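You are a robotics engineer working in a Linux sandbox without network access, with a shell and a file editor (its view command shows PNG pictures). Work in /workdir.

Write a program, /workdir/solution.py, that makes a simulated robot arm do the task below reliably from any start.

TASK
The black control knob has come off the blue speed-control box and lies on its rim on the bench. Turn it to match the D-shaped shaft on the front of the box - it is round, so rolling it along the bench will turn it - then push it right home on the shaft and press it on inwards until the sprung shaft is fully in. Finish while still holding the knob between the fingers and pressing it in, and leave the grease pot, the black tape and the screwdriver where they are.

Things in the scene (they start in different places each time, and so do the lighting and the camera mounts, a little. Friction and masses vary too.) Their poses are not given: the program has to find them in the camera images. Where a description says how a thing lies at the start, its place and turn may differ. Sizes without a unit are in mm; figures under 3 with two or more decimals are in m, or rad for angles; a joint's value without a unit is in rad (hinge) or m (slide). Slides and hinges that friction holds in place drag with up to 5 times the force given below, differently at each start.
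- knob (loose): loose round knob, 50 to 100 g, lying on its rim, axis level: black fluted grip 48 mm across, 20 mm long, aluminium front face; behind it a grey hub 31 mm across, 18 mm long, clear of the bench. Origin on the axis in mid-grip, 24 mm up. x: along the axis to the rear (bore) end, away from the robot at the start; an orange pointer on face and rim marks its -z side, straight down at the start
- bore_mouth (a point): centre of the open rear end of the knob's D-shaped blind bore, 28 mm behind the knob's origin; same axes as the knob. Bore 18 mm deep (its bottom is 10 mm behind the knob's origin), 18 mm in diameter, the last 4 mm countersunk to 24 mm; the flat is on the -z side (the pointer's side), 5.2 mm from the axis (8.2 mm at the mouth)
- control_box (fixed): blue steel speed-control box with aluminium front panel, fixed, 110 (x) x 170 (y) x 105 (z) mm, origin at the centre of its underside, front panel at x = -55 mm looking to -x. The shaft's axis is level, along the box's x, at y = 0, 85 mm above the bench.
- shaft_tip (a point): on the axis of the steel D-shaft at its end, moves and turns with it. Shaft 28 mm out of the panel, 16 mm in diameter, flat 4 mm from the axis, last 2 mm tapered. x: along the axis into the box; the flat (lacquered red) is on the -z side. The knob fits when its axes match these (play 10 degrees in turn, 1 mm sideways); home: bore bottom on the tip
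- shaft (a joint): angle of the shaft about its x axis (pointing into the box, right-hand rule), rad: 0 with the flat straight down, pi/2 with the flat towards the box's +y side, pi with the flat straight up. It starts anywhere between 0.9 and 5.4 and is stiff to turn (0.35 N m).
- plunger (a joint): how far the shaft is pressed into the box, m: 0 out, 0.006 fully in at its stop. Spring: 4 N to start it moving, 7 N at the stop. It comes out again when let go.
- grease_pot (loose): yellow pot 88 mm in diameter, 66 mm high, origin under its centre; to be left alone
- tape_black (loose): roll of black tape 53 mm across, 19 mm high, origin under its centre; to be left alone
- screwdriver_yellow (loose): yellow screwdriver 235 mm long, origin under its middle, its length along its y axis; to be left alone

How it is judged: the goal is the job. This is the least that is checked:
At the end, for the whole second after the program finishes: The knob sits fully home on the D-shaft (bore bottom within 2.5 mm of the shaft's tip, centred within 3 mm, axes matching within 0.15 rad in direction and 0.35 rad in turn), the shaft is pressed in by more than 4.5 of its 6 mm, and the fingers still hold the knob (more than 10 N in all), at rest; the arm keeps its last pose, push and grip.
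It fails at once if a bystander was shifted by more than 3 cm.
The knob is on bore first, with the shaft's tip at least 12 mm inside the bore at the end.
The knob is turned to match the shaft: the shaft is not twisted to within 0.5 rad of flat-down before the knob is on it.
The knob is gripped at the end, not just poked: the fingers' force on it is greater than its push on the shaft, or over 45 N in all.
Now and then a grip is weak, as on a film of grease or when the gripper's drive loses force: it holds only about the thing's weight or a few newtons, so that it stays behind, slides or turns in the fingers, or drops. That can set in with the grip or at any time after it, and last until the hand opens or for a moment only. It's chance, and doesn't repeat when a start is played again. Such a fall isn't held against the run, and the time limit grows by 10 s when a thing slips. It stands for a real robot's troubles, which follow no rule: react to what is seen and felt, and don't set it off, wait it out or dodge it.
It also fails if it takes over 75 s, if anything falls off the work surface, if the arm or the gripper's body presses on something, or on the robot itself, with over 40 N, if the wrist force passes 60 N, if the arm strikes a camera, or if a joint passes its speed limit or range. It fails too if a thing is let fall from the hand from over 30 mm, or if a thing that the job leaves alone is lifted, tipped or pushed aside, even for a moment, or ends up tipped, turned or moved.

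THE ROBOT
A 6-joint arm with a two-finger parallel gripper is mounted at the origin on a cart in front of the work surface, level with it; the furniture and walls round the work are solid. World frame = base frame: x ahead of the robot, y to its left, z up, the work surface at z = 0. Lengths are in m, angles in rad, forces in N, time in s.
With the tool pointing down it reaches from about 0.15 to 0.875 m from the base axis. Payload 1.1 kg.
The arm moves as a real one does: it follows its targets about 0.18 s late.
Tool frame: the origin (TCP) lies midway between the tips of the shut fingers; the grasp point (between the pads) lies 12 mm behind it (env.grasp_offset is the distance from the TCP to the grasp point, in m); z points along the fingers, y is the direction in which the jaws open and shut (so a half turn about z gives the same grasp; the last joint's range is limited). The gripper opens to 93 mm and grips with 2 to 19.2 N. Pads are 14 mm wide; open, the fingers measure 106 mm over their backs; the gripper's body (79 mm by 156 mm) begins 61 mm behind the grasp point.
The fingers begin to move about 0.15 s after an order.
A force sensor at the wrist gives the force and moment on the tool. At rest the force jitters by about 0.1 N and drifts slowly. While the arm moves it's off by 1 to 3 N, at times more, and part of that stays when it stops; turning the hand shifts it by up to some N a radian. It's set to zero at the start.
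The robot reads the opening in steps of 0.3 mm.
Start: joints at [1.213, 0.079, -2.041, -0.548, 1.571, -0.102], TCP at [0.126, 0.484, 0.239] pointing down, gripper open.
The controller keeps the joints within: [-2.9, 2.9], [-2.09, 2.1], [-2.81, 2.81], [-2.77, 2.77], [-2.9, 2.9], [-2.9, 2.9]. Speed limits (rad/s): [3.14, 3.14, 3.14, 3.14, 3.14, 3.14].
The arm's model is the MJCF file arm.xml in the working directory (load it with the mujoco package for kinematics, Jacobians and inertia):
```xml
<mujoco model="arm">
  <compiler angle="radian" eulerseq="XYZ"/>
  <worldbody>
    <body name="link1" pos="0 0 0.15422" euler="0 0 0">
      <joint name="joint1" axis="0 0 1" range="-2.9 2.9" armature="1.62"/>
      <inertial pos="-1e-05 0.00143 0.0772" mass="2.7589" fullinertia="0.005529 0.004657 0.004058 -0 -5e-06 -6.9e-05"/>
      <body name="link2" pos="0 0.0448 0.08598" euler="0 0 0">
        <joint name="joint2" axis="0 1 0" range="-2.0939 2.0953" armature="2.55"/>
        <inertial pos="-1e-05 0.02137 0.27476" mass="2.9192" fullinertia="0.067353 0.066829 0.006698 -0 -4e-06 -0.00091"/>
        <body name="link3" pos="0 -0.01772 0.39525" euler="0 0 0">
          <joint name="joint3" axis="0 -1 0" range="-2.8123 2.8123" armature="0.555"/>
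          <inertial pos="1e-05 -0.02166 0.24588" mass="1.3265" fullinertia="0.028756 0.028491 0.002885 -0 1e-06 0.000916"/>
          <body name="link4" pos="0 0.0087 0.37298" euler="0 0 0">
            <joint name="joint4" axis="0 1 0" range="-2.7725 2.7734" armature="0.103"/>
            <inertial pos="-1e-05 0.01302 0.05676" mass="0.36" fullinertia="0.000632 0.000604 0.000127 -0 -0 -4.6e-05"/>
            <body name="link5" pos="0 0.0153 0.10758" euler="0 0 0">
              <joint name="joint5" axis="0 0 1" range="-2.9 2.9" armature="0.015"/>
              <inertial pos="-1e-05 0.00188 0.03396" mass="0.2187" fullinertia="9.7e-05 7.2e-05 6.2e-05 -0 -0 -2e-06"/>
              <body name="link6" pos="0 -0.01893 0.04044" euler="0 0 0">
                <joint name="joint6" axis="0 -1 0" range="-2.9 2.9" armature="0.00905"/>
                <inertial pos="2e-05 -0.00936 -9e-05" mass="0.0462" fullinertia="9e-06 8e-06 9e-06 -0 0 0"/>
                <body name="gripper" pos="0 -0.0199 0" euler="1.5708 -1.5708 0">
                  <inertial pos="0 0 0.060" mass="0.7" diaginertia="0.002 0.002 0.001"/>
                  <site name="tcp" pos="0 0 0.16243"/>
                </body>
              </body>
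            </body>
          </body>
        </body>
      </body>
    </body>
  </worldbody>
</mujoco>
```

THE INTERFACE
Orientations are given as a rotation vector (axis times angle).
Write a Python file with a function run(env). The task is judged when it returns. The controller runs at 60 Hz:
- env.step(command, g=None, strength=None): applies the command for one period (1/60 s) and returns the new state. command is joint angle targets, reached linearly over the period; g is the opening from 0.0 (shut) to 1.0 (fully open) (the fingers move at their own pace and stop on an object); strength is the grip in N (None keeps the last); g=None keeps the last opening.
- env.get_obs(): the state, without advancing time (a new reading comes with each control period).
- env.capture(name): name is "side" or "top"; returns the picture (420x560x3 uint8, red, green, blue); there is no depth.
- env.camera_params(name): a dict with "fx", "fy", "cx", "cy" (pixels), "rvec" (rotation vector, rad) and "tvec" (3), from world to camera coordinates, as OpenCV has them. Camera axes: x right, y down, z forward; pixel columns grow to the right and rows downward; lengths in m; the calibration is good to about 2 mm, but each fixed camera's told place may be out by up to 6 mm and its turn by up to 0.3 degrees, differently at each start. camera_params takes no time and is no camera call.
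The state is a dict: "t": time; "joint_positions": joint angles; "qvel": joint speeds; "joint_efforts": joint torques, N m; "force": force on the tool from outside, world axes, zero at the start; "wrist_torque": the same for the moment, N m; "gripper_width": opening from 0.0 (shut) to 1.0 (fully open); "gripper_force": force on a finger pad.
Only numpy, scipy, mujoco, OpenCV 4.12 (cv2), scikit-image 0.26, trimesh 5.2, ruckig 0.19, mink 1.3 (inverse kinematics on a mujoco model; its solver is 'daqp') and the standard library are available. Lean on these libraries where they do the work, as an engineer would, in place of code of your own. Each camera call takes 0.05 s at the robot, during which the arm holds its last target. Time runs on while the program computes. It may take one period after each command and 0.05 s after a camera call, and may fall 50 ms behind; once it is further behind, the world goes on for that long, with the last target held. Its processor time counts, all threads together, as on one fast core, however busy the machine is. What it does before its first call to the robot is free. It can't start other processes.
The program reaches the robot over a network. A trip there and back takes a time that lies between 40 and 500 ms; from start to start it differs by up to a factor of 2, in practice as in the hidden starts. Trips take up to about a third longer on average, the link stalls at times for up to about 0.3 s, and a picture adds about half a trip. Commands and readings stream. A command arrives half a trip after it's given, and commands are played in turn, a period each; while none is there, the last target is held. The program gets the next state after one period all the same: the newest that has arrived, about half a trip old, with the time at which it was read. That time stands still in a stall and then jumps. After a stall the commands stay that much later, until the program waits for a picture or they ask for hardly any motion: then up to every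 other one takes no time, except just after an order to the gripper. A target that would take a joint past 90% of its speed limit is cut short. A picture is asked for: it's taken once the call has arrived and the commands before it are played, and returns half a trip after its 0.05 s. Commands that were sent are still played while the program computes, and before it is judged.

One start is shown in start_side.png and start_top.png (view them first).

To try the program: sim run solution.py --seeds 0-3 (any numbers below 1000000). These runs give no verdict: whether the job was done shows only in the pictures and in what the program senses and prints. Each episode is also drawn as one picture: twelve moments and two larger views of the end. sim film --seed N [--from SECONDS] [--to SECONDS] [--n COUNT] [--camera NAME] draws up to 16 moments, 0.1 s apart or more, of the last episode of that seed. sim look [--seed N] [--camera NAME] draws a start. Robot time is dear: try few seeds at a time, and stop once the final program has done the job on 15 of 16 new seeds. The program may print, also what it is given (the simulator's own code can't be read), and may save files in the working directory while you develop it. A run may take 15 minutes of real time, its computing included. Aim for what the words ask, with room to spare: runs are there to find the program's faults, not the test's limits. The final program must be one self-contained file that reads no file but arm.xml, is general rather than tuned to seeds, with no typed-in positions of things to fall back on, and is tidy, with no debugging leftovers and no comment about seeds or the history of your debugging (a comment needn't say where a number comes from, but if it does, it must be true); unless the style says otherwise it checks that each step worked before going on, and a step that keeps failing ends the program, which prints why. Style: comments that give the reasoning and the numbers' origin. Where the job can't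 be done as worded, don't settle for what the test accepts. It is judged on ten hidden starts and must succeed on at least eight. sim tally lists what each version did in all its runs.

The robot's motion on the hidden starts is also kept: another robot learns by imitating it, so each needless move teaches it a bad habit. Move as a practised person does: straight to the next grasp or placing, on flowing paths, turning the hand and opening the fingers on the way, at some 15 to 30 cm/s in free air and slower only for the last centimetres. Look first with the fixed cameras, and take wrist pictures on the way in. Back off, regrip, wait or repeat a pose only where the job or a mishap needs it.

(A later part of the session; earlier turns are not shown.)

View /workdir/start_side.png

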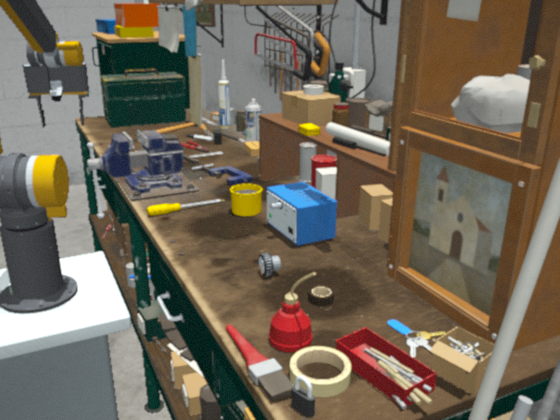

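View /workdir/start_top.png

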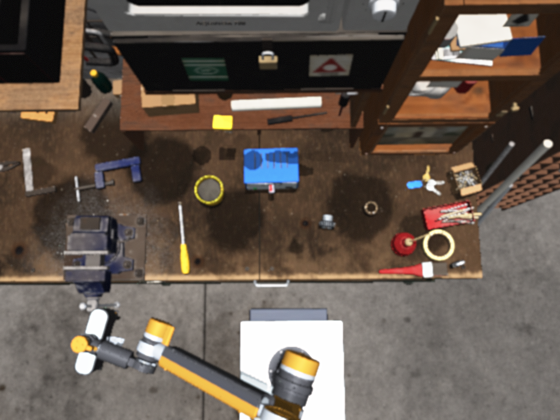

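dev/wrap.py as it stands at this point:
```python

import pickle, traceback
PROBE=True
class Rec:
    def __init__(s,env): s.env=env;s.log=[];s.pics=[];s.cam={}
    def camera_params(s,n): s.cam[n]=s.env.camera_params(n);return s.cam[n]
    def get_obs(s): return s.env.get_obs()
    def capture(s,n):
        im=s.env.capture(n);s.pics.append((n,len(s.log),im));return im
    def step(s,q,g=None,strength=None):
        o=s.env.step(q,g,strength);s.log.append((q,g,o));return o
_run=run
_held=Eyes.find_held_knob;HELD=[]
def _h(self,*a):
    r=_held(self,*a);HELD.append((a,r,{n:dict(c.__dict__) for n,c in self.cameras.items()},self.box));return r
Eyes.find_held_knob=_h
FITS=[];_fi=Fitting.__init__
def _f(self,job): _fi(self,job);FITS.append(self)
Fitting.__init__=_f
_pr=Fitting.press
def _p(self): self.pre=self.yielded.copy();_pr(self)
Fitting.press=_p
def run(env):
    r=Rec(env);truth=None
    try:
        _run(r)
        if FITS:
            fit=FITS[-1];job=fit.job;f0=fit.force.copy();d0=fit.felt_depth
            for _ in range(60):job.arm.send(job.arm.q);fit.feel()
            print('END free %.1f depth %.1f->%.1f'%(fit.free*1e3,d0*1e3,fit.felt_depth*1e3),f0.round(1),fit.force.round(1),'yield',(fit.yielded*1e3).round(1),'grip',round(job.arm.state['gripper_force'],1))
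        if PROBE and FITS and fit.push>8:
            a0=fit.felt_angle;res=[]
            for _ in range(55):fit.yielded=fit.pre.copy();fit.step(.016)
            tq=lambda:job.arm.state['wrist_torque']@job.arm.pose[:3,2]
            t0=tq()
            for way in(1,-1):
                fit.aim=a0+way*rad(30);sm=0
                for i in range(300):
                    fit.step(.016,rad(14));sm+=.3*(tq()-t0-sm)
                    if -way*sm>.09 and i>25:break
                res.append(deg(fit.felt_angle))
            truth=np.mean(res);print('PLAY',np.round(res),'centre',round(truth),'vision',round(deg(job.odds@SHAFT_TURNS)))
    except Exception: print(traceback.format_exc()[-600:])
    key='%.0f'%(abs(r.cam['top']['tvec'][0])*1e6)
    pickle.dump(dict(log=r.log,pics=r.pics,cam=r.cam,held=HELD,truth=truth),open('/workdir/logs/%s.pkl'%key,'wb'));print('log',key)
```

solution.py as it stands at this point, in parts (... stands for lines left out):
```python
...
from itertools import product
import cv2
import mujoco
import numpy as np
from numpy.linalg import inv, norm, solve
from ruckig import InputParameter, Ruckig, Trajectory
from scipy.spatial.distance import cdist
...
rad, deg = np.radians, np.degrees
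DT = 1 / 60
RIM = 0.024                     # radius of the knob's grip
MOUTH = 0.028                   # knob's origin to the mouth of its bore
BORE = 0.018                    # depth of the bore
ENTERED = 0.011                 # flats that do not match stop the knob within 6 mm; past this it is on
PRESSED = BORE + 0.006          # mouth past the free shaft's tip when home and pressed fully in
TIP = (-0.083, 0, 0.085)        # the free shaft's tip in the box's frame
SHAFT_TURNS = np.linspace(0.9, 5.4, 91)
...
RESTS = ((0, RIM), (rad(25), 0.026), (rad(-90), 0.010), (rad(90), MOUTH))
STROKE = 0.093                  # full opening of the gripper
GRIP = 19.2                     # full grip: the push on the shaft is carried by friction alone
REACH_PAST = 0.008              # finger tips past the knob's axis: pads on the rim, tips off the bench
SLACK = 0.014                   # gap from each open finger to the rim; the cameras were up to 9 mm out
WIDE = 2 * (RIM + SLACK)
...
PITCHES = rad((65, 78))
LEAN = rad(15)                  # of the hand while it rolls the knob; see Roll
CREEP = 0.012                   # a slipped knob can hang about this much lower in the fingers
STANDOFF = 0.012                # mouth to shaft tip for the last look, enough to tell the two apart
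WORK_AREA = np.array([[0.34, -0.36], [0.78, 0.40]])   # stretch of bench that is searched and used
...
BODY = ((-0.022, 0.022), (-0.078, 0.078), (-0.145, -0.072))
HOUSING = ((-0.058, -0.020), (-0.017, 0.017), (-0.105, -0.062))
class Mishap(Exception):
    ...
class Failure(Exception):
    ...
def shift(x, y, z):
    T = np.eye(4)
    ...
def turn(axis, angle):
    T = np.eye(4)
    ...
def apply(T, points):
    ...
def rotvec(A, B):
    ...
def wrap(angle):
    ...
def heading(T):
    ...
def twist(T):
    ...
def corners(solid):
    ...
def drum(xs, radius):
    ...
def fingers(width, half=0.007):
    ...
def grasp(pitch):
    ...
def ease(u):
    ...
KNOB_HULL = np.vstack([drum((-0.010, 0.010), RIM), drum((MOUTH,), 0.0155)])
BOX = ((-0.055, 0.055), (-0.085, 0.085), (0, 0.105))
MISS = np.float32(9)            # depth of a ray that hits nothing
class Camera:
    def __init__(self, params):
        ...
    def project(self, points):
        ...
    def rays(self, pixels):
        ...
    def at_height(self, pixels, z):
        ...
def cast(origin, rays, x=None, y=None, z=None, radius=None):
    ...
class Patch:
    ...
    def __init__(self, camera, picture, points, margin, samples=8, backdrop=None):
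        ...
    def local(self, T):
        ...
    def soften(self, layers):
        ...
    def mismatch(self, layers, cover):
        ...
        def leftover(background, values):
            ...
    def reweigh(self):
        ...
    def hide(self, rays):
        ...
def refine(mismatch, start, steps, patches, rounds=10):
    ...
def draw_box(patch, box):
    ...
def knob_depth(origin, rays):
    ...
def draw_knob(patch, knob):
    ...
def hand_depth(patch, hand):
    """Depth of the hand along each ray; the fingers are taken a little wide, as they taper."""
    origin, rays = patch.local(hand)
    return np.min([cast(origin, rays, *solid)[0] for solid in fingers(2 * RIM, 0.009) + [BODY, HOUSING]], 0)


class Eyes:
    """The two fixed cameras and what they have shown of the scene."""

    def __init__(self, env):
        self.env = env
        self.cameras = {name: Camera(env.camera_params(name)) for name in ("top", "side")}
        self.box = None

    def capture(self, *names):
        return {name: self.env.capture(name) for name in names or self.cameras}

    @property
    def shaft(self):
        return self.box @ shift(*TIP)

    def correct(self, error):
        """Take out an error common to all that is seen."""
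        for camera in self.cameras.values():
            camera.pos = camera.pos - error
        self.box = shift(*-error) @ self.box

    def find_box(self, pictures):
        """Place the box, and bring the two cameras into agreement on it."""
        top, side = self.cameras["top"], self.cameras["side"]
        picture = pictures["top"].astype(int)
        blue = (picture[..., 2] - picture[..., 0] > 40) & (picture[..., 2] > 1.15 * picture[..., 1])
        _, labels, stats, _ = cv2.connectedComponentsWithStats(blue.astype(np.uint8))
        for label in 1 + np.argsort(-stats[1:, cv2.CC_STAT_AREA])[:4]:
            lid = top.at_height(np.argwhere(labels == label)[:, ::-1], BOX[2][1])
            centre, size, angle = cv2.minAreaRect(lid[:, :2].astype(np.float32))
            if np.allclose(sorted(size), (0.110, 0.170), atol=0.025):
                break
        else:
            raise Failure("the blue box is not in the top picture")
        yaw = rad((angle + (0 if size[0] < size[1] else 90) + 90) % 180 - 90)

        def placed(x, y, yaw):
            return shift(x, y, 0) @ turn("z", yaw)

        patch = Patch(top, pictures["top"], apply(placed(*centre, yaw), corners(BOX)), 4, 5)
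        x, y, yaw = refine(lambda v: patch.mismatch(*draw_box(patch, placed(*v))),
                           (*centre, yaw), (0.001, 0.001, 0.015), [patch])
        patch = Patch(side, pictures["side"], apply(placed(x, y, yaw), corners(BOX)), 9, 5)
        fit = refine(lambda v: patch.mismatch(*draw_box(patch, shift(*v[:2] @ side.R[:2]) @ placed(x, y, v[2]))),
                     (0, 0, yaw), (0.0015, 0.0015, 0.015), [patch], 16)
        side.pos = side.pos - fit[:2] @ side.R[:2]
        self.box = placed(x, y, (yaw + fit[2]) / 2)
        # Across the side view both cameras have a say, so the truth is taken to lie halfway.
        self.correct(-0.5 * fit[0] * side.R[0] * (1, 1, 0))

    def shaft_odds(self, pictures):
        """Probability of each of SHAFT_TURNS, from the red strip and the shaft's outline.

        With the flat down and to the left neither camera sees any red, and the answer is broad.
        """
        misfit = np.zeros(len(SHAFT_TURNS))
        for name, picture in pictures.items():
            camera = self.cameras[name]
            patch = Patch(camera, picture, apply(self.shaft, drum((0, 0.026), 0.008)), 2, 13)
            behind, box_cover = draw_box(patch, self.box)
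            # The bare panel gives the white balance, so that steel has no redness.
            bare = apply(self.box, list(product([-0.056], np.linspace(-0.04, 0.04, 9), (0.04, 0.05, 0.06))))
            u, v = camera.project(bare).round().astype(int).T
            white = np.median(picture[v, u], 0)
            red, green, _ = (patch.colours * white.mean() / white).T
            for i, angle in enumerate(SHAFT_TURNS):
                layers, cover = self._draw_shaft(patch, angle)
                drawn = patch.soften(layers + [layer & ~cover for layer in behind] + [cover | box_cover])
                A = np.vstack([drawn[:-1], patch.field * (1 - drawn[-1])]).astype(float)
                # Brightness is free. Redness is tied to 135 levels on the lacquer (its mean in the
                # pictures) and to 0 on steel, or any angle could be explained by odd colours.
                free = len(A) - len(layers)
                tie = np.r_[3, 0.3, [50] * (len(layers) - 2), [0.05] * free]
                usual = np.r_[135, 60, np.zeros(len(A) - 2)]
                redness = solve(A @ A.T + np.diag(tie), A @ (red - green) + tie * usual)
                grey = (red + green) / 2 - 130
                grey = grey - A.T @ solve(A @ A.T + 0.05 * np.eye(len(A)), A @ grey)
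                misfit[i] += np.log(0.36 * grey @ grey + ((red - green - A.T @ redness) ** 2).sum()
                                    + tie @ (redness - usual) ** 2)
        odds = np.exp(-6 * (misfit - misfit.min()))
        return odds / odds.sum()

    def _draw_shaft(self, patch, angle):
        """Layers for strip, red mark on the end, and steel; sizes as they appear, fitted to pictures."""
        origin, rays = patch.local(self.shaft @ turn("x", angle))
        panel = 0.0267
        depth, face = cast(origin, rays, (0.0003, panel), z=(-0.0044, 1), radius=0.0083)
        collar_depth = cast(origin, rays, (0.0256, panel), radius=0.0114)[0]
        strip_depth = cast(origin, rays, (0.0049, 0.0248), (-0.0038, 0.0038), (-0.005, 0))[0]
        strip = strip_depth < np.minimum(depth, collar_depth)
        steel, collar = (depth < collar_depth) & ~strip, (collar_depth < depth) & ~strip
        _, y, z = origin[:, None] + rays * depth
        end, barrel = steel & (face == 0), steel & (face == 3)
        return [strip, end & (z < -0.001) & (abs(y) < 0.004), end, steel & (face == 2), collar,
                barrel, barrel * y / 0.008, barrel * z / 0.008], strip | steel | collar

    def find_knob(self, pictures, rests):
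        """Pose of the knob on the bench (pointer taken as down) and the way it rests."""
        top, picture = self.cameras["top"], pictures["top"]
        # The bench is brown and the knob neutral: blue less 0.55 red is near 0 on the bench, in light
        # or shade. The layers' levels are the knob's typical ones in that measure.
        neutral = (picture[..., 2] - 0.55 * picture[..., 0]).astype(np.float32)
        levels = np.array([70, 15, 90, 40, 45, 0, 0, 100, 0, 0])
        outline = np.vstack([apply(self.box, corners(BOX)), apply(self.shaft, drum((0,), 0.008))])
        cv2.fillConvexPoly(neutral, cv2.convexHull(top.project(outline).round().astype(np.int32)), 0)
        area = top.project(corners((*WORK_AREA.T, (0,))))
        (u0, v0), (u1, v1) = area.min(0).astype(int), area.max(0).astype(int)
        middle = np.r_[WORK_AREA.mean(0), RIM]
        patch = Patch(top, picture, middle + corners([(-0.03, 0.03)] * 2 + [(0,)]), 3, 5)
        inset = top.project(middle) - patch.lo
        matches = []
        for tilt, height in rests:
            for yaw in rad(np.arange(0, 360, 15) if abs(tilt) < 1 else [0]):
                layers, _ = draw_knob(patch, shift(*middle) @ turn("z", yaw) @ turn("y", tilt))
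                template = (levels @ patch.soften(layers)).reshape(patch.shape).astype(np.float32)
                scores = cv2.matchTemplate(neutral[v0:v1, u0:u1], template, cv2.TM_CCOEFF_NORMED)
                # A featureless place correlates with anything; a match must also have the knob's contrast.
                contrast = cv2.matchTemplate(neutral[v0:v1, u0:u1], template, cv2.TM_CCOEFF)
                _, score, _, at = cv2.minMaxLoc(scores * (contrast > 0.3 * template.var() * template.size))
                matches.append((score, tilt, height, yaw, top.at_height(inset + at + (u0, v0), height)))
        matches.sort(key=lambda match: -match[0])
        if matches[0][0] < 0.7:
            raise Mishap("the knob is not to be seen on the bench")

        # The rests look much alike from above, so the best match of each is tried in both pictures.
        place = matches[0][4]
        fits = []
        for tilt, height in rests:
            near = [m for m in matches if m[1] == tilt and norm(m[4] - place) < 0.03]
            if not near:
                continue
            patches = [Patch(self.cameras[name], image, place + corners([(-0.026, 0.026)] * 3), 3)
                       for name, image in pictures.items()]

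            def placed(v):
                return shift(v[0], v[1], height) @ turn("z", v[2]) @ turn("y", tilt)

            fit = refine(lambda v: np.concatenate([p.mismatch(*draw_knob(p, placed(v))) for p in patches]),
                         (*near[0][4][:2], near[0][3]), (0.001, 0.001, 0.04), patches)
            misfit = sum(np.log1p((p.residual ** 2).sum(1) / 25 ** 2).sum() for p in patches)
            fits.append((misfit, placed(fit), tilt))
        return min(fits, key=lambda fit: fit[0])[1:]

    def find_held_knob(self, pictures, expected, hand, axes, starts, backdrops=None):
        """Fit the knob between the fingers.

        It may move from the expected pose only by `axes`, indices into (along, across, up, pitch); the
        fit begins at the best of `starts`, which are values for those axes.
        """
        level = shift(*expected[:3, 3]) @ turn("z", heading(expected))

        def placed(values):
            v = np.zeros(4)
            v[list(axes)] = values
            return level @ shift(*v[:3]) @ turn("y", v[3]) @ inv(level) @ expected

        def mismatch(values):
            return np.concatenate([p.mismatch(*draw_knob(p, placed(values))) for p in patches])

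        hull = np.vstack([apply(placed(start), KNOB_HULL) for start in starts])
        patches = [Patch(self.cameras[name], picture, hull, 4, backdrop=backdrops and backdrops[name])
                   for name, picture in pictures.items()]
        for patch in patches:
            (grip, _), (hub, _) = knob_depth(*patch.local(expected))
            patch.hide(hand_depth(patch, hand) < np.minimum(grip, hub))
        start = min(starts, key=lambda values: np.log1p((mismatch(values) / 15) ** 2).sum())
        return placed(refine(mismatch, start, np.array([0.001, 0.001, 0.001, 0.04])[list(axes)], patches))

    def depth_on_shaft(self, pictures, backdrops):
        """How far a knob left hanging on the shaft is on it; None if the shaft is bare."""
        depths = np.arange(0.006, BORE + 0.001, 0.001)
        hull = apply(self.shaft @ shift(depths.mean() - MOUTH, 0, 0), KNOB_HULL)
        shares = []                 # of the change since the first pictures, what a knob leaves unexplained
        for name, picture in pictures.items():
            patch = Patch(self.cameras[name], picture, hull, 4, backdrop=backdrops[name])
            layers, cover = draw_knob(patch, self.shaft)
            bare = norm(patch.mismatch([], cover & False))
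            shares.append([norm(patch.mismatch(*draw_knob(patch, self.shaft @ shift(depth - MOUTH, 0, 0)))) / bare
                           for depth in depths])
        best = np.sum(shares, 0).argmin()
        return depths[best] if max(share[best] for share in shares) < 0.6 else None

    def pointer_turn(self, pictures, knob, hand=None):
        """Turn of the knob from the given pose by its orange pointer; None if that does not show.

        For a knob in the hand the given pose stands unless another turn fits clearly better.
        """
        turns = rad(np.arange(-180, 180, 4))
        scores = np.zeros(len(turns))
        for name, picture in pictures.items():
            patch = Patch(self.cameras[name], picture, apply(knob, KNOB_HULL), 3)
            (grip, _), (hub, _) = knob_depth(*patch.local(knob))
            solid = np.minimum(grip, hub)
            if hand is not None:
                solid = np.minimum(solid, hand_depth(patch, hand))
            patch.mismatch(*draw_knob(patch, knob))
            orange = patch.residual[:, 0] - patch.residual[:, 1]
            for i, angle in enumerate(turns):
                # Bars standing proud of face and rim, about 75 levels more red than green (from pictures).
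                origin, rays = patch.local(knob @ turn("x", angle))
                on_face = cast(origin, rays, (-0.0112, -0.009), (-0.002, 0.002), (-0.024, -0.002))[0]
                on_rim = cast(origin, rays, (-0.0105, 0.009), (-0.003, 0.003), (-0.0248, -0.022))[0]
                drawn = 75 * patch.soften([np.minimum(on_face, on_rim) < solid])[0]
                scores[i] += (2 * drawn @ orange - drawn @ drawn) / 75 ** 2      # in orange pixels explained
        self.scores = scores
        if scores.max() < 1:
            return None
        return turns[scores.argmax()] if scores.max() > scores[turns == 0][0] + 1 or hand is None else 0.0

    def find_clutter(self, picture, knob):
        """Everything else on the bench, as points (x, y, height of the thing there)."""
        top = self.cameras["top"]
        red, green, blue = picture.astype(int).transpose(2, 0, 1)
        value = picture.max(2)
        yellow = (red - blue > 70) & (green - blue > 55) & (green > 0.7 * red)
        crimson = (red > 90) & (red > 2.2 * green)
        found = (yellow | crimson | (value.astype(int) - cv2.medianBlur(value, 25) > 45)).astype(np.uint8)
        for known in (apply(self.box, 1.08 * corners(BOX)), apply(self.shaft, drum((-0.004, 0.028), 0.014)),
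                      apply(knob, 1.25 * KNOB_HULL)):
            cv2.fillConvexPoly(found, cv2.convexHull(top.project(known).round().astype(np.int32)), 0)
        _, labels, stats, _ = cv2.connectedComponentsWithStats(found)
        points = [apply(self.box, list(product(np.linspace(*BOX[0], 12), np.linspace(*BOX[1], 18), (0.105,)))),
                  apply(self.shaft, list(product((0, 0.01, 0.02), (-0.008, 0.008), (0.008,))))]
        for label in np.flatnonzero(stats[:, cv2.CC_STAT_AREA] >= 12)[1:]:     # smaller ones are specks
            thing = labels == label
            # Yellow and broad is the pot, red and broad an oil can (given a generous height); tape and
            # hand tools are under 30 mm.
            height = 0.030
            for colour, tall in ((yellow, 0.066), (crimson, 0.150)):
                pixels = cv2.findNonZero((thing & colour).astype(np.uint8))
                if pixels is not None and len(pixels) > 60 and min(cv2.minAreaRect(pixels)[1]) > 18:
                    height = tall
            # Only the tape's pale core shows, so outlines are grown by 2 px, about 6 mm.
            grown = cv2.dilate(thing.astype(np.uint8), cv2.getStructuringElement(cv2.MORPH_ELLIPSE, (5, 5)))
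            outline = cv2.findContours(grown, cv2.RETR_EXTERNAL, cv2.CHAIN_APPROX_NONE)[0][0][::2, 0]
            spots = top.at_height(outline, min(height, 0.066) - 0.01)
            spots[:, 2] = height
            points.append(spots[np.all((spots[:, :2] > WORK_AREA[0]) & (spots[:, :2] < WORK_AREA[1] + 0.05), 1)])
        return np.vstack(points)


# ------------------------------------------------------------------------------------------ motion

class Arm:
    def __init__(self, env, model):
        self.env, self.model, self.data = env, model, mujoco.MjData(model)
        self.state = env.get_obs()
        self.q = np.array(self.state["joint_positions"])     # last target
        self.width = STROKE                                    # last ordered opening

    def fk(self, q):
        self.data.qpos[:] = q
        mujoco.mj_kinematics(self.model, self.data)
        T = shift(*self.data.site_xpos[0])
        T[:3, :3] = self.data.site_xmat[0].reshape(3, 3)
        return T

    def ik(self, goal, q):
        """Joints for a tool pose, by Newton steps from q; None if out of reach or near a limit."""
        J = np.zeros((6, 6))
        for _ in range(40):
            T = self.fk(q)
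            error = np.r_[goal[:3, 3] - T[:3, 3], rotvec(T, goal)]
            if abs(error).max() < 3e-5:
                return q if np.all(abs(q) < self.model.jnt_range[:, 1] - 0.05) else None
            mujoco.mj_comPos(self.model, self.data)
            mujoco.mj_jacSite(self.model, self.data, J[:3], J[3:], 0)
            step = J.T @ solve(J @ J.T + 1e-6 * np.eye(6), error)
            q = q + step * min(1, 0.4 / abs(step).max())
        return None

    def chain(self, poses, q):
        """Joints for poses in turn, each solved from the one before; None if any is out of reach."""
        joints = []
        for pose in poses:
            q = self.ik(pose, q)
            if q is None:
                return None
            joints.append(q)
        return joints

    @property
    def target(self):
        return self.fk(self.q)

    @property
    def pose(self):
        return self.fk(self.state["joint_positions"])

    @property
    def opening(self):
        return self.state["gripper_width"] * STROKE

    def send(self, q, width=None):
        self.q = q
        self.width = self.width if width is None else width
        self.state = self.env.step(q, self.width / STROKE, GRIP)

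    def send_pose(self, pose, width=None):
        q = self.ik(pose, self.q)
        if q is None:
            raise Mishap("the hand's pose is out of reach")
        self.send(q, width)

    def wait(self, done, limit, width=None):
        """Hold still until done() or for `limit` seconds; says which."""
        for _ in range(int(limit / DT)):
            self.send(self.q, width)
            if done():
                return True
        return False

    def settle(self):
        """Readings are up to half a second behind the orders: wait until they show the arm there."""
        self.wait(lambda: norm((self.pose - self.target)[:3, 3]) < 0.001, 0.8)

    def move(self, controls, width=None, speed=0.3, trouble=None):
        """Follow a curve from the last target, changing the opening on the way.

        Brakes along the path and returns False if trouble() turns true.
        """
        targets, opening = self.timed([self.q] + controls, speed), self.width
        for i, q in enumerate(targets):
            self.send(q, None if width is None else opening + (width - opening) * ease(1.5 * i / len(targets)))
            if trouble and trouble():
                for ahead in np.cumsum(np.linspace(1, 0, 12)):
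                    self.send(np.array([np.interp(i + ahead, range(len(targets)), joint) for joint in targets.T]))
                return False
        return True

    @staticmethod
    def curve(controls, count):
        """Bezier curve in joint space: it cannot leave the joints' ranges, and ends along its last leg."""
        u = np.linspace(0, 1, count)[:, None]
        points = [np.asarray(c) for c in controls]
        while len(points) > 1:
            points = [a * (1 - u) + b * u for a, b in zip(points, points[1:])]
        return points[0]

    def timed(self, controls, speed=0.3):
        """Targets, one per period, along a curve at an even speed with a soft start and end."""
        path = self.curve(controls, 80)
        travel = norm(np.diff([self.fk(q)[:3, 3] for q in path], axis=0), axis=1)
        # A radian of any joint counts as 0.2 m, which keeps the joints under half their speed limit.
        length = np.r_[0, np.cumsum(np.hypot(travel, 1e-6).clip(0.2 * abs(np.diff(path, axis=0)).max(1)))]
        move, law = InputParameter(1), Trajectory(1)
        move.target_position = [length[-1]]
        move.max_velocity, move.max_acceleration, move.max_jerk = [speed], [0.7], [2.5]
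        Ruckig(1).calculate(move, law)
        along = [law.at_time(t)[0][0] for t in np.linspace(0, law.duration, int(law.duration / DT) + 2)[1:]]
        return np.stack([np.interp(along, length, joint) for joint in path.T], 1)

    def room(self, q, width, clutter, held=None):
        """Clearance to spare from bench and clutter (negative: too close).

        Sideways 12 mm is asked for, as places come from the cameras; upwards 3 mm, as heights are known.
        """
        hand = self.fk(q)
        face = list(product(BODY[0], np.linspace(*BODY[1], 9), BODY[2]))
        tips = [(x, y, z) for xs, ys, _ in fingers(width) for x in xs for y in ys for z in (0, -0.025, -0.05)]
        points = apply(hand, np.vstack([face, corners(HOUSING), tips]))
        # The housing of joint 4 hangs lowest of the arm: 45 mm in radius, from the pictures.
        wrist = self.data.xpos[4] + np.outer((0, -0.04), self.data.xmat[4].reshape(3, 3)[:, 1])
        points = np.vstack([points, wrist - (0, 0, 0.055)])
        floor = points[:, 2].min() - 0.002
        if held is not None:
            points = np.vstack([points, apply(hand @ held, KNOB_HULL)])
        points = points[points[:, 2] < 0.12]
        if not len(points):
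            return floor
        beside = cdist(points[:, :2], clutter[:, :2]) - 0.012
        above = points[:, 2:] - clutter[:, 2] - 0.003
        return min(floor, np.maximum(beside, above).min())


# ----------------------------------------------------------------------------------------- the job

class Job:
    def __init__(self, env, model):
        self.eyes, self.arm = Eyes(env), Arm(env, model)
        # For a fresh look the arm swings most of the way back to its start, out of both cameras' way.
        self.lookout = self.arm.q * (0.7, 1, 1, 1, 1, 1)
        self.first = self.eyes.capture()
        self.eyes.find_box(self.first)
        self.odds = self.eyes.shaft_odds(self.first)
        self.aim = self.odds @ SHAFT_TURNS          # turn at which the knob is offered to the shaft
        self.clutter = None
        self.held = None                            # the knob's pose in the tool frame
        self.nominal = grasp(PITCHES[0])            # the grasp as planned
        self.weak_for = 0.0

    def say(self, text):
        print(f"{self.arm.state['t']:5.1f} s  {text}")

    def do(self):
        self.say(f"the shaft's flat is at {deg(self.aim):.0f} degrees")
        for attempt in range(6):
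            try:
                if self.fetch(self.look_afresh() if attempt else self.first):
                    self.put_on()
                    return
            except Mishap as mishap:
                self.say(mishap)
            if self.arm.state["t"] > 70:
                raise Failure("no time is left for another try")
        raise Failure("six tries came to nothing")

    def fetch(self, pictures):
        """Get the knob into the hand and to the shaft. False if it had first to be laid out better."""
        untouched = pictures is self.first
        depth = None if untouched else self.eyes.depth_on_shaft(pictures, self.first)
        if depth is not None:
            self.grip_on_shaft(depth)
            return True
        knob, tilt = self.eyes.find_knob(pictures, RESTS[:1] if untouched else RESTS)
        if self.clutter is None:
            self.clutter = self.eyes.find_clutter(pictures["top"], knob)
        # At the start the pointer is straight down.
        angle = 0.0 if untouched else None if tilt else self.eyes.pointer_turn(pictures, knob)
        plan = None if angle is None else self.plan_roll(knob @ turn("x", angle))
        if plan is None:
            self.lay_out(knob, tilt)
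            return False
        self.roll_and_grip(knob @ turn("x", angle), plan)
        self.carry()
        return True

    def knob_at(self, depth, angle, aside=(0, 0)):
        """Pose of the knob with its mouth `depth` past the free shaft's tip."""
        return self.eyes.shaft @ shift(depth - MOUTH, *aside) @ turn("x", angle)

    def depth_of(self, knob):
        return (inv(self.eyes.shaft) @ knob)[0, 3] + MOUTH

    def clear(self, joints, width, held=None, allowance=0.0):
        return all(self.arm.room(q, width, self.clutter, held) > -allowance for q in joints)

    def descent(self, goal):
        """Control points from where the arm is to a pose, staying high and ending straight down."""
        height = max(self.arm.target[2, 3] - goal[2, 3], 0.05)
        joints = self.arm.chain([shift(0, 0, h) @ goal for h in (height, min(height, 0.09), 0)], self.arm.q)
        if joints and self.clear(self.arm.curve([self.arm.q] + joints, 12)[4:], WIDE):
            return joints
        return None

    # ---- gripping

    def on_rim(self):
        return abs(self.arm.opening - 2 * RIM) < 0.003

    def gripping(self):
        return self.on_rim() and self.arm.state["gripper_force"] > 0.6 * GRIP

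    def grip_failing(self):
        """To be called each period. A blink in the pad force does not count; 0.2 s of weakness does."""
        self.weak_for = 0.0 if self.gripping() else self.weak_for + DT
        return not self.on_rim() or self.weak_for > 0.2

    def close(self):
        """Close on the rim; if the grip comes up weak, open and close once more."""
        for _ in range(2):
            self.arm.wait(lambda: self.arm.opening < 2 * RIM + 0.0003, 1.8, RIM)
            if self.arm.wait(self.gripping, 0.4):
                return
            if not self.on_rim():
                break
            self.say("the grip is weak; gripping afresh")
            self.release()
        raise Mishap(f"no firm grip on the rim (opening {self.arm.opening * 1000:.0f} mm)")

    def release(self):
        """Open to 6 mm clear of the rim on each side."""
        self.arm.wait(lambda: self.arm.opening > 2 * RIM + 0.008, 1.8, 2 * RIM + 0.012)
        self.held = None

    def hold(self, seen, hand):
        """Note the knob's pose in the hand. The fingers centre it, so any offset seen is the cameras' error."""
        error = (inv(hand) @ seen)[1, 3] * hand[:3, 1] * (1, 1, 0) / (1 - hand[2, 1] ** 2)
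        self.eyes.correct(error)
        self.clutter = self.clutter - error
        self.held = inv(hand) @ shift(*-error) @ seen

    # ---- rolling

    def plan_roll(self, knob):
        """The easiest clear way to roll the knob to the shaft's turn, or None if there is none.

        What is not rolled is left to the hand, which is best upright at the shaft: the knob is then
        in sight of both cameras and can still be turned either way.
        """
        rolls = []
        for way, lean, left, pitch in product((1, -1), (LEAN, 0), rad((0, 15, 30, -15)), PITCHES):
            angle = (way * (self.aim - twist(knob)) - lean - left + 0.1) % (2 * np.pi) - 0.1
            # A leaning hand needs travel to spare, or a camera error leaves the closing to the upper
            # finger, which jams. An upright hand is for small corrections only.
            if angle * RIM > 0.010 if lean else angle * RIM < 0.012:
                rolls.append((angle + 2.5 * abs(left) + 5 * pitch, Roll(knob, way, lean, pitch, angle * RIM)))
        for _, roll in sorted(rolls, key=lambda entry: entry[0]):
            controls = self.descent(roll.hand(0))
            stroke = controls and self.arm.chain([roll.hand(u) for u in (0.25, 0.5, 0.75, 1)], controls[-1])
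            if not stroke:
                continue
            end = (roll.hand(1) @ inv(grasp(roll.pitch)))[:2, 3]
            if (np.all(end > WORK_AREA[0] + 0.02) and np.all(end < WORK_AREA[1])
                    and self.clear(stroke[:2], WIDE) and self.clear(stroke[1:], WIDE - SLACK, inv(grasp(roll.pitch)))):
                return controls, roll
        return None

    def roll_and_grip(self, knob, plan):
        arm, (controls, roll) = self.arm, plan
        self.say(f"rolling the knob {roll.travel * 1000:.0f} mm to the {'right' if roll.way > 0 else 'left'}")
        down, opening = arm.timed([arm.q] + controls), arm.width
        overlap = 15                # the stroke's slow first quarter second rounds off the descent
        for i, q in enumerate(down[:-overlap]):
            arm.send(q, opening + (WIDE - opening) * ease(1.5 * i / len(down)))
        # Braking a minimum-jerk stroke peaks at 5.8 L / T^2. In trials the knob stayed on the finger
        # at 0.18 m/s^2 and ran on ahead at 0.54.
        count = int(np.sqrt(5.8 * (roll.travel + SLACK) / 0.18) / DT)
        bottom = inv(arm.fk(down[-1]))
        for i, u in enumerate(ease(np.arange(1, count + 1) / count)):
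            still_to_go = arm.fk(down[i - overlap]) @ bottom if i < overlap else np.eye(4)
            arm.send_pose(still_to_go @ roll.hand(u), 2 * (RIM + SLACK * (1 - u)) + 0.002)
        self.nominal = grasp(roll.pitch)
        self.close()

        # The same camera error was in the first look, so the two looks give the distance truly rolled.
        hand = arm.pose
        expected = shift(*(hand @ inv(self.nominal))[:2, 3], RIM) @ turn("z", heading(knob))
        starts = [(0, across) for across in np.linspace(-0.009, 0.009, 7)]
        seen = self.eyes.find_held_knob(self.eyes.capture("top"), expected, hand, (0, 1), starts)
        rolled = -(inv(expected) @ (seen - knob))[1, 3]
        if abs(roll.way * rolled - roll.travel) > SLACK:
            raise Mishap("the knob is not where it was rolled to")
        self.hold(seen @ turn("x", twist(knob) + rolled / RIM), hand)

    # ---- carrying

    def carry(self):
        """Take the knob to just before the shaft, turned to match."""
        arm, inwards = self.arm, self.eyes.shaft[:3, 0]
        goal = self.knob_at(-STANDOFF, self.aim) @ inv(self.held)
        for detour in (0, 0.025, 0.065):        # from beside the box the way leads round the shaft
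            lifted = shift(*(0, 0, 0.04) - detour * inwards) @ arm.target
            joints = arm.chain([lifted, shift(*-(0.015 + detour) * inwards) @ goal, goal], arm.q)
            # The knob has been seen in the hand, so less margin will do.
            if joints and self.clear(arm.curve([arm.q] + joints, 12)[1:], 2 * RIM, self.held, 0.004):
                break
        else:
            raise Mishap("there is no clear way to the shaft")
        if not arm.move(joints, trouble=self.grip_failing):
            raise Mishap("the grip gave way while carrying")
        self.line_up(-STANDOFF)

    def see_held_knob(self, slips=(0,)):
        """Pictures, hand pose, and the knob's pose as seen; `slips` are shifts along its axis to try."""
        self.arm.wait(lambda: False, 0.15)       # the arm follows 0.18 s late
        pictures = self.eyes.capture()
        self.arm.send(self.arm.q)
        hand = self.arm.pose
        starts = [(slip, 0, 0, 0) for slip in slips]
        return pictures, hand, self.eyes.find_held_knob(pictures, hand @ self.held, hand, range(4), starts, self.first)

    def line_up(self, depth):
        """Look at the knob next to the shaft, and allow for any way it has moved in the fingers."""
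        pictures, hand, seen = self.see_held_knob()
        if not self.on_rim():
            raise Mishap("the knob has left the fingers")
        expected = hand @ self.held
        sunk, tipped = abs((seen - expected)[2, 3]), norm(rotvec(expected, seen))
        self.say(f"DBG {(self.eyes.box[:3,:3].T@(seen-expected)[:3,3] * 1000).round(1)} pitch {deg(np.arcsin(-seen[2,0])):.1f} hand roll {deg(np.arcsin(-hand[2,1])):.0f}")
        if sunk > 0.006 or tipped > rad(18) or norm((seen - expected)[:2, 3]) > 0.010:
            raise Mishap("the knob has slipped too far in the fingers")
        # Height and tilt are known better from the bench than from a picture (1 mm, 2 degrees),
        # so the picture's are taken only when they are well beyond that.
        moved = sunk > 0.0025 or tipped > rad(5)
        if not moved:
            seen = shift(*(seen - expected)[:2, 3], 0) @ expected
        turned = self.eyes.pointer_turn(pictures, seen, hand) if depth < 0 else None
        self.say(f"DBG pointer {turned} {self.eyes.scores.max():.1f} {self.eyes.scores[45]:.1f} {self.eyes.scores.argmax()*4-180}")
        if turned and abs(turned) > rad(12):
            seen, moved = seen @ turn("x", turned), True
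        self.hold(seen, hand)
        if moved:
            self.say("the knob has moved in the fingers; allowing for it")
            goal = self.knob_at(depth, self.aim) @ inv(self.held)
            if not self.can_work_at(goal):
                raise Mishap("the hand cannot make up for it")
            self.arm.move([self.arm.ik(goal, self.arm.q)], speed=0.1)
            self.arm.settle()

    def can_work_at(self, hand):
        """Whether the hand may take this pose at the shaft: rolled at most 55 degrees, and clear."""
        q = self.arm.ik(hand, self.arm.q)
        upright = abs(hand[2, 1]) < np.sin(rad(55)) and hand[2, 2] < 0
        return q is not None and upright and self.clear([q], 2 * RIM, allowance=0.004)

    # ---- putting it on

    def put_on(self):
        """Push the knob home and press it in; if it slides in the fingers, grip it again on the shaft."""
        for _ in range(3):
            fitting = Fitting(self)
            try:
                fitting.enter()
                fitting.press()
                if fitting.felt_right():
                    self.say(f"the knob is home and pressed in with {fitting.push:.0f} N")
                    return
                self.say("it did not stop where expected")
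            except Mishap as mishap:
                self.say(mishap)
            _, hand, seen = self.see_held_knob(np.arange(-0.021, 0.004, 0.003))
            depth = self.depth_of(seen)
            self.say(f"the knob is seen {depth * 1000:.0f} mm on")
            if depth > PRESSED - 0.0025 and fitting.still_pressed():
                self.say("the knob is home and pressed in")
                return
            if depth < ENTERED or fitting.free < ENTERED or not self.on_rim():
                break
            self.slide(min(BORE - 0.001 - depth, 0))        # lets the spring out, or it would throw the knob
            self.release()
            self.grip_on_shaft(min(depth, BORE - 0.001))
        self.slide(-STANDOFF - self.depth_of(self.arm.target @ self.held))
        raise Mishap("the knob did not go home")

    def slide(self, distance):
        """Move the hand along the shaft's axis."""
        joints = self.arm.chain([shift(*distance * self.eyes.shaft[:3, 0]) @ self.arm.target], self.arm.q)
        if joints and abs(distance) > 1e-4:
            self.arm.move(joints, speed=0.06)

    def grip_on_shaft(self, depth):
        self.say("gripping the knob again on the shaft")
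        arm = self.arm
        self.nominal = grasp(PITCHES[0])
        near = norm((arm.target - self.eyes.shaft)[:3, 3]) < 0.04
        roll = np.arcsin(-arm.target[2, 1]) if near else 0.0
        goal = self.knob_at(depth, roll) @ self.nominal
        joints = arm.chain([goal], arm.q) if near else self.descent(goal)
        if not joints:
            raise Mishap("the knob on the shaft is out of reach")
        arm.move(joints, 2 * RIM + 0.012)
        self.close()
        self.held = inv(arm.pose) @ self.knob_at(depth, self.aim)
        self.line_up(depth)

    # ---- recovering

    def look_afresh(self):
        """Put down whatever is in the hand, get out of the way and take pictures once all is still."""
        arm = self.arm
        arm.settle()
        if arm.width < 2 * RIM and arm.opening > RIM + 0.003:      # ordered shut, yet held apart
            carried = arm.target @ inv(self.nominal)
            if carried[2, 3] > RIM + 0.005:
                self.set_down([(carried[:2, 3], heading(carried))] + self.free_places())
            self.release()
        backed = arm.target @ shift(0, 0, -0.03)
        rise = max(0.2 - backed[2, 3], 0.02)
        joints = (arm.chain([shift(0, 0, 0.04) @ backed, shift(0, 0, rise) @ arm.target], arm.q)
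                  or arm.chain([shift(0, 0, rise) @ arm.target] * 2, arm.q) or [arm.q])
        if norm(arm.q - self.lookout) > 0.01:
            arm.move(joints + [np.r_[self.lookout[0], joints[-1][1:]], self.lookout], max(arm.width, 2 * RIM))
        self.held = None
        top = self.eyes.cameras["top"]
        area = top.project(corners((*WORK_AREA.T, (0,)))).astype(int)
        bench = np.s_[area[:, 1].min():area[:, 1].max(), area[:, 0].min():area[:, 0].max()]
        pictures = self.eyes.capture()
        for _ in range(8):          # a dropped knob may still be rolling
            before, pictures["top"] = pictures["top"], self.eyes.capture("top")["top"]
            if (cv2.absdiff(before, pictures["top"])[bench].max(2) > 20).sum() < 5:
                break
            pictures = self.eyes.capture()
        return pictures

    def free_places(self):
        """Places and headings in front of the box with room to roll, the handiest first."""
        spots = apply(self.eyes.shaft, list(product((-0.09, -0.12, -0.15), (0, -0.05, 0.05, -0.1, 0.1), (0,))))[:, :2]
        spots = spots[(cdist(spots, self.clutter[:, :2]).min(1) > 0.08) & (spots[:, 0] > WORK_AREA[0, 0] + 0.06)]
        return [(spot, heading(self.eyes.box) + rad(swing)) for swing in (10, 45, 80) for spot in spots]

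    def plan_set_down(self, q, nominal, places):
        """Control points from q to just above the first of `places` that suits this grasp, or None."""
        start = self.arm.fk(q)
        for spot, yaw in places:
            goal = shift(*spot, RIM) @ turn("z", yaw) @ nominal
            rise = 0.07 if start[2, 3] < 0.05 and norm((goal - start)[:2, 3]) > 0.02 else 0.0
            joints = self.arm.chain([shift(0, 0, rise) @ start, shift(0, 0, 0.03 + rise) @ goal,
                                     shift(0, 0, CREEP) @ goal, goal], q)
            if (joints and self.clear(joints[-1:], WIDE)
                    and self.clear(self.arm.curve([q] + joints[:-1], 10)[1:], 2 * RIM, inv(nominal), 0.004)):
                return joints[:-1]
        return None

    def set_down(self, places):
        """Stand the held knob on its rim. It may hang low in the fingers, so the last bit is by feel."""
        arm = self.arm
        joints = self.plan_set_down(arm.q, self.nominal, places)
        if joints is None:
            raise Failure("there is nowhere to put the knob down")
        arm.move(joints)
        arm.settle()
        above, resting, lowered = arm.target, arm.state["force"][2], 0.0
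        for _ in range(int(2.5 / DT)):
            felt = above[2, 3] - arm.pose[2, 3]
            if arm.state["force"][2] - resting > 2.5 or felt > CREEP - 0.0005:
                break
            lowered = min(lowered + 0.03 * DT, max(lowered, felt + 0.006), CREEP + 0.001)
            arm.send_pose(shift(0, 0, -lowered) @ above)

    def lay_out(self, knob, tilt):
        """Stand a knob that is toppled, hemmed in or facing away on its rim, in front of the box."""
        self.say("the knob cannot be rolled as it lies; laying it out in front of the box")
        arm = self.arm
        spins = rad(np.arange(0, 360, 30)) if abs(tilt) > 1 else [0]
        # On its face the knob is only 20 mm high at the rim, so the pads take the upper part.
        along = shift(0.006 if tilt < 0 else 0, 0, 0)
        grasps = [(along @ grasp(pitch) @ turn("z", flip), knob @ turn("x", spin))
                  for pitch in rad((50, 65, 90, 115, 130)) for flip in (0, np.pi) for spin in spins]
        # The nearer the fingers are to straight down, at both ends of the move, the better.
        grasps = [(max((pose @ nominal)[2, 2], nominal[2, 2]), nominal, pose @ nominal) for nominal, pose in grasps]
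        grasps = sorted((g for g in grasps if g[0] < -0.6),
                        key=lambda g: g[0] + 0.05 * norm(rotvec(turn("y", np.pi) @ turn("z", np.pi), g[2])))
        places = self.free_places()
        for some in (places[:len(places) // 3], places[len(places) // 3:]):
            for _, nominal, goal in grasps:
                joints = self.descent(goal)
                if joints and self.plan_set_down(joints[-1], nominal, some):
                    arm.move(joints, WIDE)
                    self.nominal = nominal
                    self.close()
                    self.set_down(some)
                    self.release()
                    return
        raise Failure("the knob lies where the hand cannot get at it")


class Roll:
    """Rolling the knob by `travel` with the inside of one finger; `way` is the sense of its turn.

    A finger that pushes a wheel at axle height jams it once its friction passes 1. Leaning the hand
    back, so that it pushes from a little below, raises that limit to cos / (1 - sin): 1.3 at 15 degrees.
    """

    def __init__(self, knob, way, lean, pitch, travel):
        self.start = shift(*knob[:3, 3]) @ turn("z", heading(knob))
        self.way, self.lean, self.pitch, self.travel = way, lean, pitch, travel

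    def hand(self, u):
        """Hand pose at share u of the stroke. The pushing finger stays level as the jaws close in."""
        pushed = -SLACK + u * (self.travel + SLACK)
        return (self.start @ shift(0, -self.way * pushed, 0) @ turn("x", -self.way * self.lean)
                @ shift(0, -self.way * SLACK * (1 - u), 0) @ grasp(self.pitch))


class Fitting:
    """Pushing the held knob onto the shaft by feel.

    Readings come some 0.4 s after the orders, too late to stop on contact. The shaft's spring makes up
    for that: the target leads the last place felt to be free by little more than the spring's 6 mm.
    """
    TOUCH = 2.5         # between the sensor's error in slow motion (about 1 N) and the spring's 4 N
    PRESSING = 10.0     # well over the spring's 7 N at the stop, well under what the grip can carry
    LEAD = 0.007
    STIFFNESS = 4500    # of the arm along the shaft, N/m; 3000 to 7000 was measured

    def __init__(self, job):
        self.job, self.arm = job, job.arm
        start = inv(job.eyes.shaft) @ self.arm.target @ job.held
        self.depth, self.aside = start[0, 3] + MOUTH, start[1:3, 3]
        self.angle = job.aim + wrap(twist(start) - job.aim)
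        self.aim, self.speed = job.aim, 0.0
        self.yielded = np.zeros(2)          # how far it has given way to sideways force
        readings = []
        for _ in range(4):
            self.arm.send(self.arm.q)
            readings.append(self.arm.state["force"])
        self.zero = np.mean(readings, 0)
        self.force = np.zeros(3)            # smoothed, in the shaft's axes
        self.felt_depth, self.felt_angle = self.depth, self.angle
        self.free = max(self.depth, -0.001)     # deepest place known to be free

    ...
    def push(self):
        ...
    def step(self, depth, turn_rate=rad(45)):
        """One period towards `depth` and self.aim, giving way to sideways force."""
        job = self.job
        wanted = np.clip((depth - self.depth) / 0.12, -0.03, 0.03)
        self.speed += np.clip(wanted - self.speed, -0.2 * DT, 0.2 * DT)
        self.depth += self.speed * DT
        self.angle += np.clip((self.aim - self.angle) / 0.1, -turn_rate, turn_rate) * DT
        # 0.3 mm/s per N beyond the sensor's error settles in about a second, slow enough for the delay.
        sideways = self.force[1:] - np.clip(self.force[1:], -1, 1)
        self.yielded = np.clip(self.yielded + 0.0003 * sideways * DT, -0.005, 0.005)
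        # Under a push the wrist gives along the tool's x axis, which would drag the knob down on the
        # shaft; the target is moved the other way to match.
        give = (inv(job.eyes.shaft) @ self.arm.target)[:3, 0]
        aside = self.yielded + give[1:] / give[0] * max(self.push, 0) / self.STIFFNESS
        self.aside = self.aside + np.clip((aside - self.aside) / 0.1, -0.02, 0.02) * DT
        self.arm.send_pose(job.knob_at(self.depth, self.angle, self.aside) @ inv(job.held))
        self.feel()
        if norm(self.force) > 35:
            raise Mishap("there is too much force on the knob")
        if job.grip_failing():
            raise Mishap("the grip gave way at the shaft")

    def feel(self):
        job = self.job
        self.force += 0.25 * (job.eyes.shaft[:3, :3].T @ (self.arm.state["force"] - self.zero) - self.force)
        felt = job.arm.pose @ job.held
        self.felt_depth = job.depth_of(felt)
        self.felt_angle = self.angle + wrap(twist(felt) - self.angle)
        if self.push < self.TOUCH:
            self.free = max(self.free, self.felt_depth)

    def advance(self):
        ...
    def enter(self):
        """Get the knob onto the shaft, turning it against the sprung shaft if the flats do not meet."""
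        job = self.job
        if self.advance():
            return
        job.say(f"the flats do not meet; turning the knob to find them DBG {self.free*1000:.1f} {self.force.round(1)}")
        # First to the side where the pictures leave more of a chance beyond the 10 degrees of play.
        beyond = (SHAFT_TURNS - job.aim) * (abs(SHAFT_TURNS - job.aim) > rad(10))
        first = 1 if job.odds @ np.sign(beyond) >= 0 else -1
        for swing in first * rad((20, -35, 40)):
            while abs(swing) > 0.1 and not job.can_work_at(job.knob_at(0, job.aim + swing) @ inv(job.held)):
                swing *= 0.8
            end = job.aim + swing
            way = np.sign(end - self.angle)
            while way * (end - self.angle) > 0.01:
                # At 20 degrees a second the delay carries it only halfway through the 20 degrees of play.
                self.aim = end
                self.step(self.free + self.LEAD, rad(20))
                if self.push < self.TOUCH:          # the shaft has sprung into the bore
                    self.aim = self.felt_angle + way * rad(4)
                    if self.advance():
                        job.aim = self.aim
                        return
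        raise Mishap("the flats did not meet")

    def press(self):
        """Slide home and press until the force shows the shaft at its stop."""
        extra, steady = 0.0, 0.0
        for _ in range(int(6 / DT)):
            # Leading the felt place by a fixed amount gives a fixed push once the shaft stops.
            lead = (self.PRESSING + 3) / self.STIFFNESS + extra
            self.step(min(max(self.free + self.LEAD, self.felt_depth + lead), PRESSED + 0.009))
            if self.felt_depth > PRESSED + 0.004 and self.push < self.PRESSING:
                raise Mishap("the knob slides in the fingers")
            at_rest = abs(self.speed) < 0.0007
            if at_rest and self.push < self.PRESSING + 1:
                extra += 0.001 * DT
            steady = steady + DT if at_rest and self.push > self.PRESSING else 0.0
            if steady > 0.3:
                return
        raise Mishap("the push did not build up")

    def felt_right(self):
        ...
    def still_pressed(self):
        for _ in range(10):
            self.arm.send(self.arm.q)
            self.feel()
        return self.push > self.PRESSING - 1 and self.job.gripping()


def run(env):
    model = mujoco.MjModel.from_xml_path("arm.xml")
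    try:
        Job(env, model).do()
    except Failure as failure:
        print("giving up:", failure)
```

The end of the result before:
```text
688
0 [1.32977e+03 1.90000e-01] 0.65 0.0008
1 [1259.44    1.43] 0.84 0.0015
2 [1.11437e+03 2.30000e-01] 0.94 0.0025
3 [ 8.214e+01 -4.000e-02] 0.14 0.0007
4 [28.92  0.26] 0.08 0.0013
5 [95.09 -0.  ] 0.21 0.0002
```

```bash
cd /workdir; cat > dev/ed.py <<'E'
class Ed:
    def __init__(s,f):s.f=f;s.s=open(f).read()
    def rep(s,a,b):
        assert s.s.count(a)==1,(a,s.s.count(a));s.s=s.s.replace(a,b)
    def between(s,a,b,new):
        i=s.s.index(a);j=s.s.index(b,i) if b else len(s.s);s.s=s.s[:i]+new+s.s[j:]
    def save(s):open(s.f,'w').write(s.s)
E
python - <<'E'
import sys;sys.path.insert(0,'dev')
from ed import Ed
e=Ed('solution.py')
e.between("        # 0.3 mm/s per N beyond","        self.aside = self.aside +",'''        # Give way at 0.5 mm/s per N beyond the sensor's error, slow enough for the delay, but no further
        # than the knob can be out of line. While it turns, sideways force is friction and is ignored.
        sideways = self.force[1:] - np.clip(self.force[1:], -1, 1)
        sideways *= (self.felt_aside * np.sign(sideways) < self.OUT_OF_LINE) * (abs(self.aim - self.angle) < 0.02)
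        self.yielded = np.clip(self.yielded + 0.0005 * sideways * DT, -0.004, 0.004)
        aside = self.yielded + (0, self.SAG * np.clip(self.push - 1, 0, self.PRESSING + 1))
''')
e.rep("""    STIFFNESS = 4500    # of the arm along the shaft, N/m; 3000 to 7000 was measured
""","""    # Measured give of the arm under a push along the shaft, in m/N: backwards, and downwards. The target
    # is raised by the sag, or the knob would be dragged down on the shaft and tip in the fingers.
    GIVE, SAG = 0.00023, 0.0003
    OUT_OF_LINE = np.array([0.0025, 0.0007])    # across (from a picture) and up (known from the bench)
""")
e.rep("(self.PRESSING + 3) / self.STIFFNESS + extra","(self.PRESSING + 3) * self.GIVE + extra")
e.rep("        self.felt_depth, self.felt_angle = self.depth, self.angle\n","        self.felt_depth, self.felt_aside, self.felt_angle = self.depth, self.aside, self.angle\n")
e.rep("""        felt = job.arm.pose @ job.held
        self.felt_depth = job.depth_of(felt)
""","""        felt = inv(job.eyes.shaft) @ job.arm.pose @ job.held
        self.felt_depth, self.felt_aside = felt[0, 3] + MOUTH, felt[1:3, 3]
""")
e.rep("""        self.push < self.TOUCH""","") if 0 else None
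e.save()
e=Ed('dev/wrap.py')
e.rep("PROBE=True","PROBE=True;BIAS=0")
e.rep("def run(env):",'''_ji=Job.__init__
def _j(self,*a): _ji(self,*a);self.aim+=rad(BIAS)*(1 if self.aim<3.14 else -1)
Job.__init__=_j
def run(env):''')
e.rep("'grip',round(job.arm.state['gripper_force'],1))","""'felt',(fit.felt_aside*1e3).round(1),'grip',round(job.arm.state['gripper_force'],1))
            if BIAS:
                _,hand,seen=job.see_held_knob();print('SEEN',((inv(job.eyes.shaft)@seen)[:3,3]*1e3+[28,0,0]).round(1),'pitch',deg(np.arcsin(-seen[2,0])).round(1))""")
e.between("            tq=lambda","            truth=np",'''            def tq():
                H=job.arm.pose;r=(H@job.held)[:3,3]-H[:3,3]+.187*H[:3,2];o=job.arm.state
                return job.eyes.shaft[:3,0]@(o['wrist_torque']-np.cross(r,o['force']-fit.zero))
            t0=[]
            for _ in range(10):fit.step(.016);t0.append(tq())
            t0=np.mean(t0)
            for way in(1,-1):
                fit.aim=a0+way*rad(32);sm=0
                for i in range(230):
                    fit.step(.016,rad(14));sm+=.3*(tq()-t0-sm)
                    if -way*sm>.25 and i>25:break
                res.append(deg(fit.felt_angle))
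''')
e.save()
E
(cat solution.py dev/wrap.py; echo BIAS=22) > dev/x2.py; sim run dev/x2.py --seeds 12-15 | grep -v drawn
```

```text
seed 12: ran (22.63 s, 0.42 s of it while the program computed)
  peaks (forces smoothed over 0.04 s; joint_speed as a share of its limit): {'wrist_N': 12.15, 'joint_speed': 0.36}
  printed:
      0.0 s  the shaft's flat is at 260 degrees
      0.0 s  rolling the knob 36 mm to the left
      8.5 s  DBG [ 0.2 -2.2  1.9] pitch 0.8 hand roll 15
      8.5 s  DBG pointer 0.0 1.3 1.3 4
     12.9 s  it did not stop where expected
     13.5 s  the knob is seen 23 mm on
     13.8 s  the knob is home and pressed in
    END free 13.6 depth 23.5->23.5 [-9.9 -0.7  0.9] [-9.8 -0.7  0.9] yield [-2.4  0.6] felt [-0.9  0.1] grip 19.2
    SEEN [22.8  0.7  1. ] pitch -1.9
    PLAY [278. 247.] centre 262 vision 282
    log 17203
seed 13: ran (22.27 s, 0.31 s of it while the program computed)
  peaks (forces smoothed over 0.04 s; joint_speed as a share of its limit): {'wrist_N': 14.62, 'joint_speed': 0.4}
  printed:
      0.0 s  the shaft's flat is at 263 degrees
      0.0 s  rolling the knob 34 mm to the left
      7.8 s  DBG [-0.2 -1.  -0.5] pitch -2.1 hand roll 13
      7.8 s  DBG pointer 0.0 1.2 1.0 4
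     11.9 s  the knob is home and pressed in with 14 N
    END free 16.3 depth 23.9->23.8 [-13.5  -2.6   5.2] [-9.9 -1.1  0.7] yield [-2.4  0.9] felt [-0.6  0.1] grip 19.2
    SEEN [23.9 -0.1  1.3] pitch -0.1
    PLAY [288. 254.] centre 271 vision 285
    log 53814
seed 14: ran (14.39 s, 0.41 s of it while the program computed)
  peaks (forces smoothed over 0.04 s; joint_speed as a share of its limit): {'wrist_N': 15.52, 'joint_speed': 0.28}
  printed:
      0.0 s  the shaft's flat is at 192 degrees
      0.0 s  rolling the knob 64 mm to the left
      7.9 s  DBG [0.5 0.8 0.2] pitch 1.1 hand roll 15
      7.9 s  DBG pointer 0.0 5.3 5.3 0
     11.2 s  the knob is home and pressed in with 11 N
    END free 17.8 depth 24.0->23.9 [-11.3  -1.1   3.8] [-7.  -1.8 -1. ] yield [-0.   2.8] felt [-0.1  0.7] grip 19.2
    SEEN [24.  -0.2  1.9] pitch 0.7
    log 41606
seed 15: ran (24.06 s, 0.35 s of it while the program computed)
  peaks (forces smoothed over 0.04 s; joint_speed as a share of its limit): {'wrist_N': 14.71, 'joint_speed': 0.26}
  printed:
      0.0 s  the shaft's flat is at 190 degrees
      0.0 s  rolling the knob 65 mm to the left
      9.1 s  DBG [-0.5 -1.1  1.2] pitch -1.5 hand roll 10
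      9.1 s  DBG pointer None 0.6 0.6 0
     14.1 s  it did not stop where expected
     15.0 s  the knob is seen 24 mm on
     15.2 s  the knob is home and pressed in
    END free 12.5 depth 23.8->23.8 [-11.   -1.2   2.5] [-10.9  -1.2   2.3] yield [-1.6  1.1] felt [-0.4  0.5] grip 19.2
    SEEN [24.2  1.6 -0.4] pitch -1.6
    PLAY [201. 168.] centre 184 vision 168
    log 47880
4 run
```

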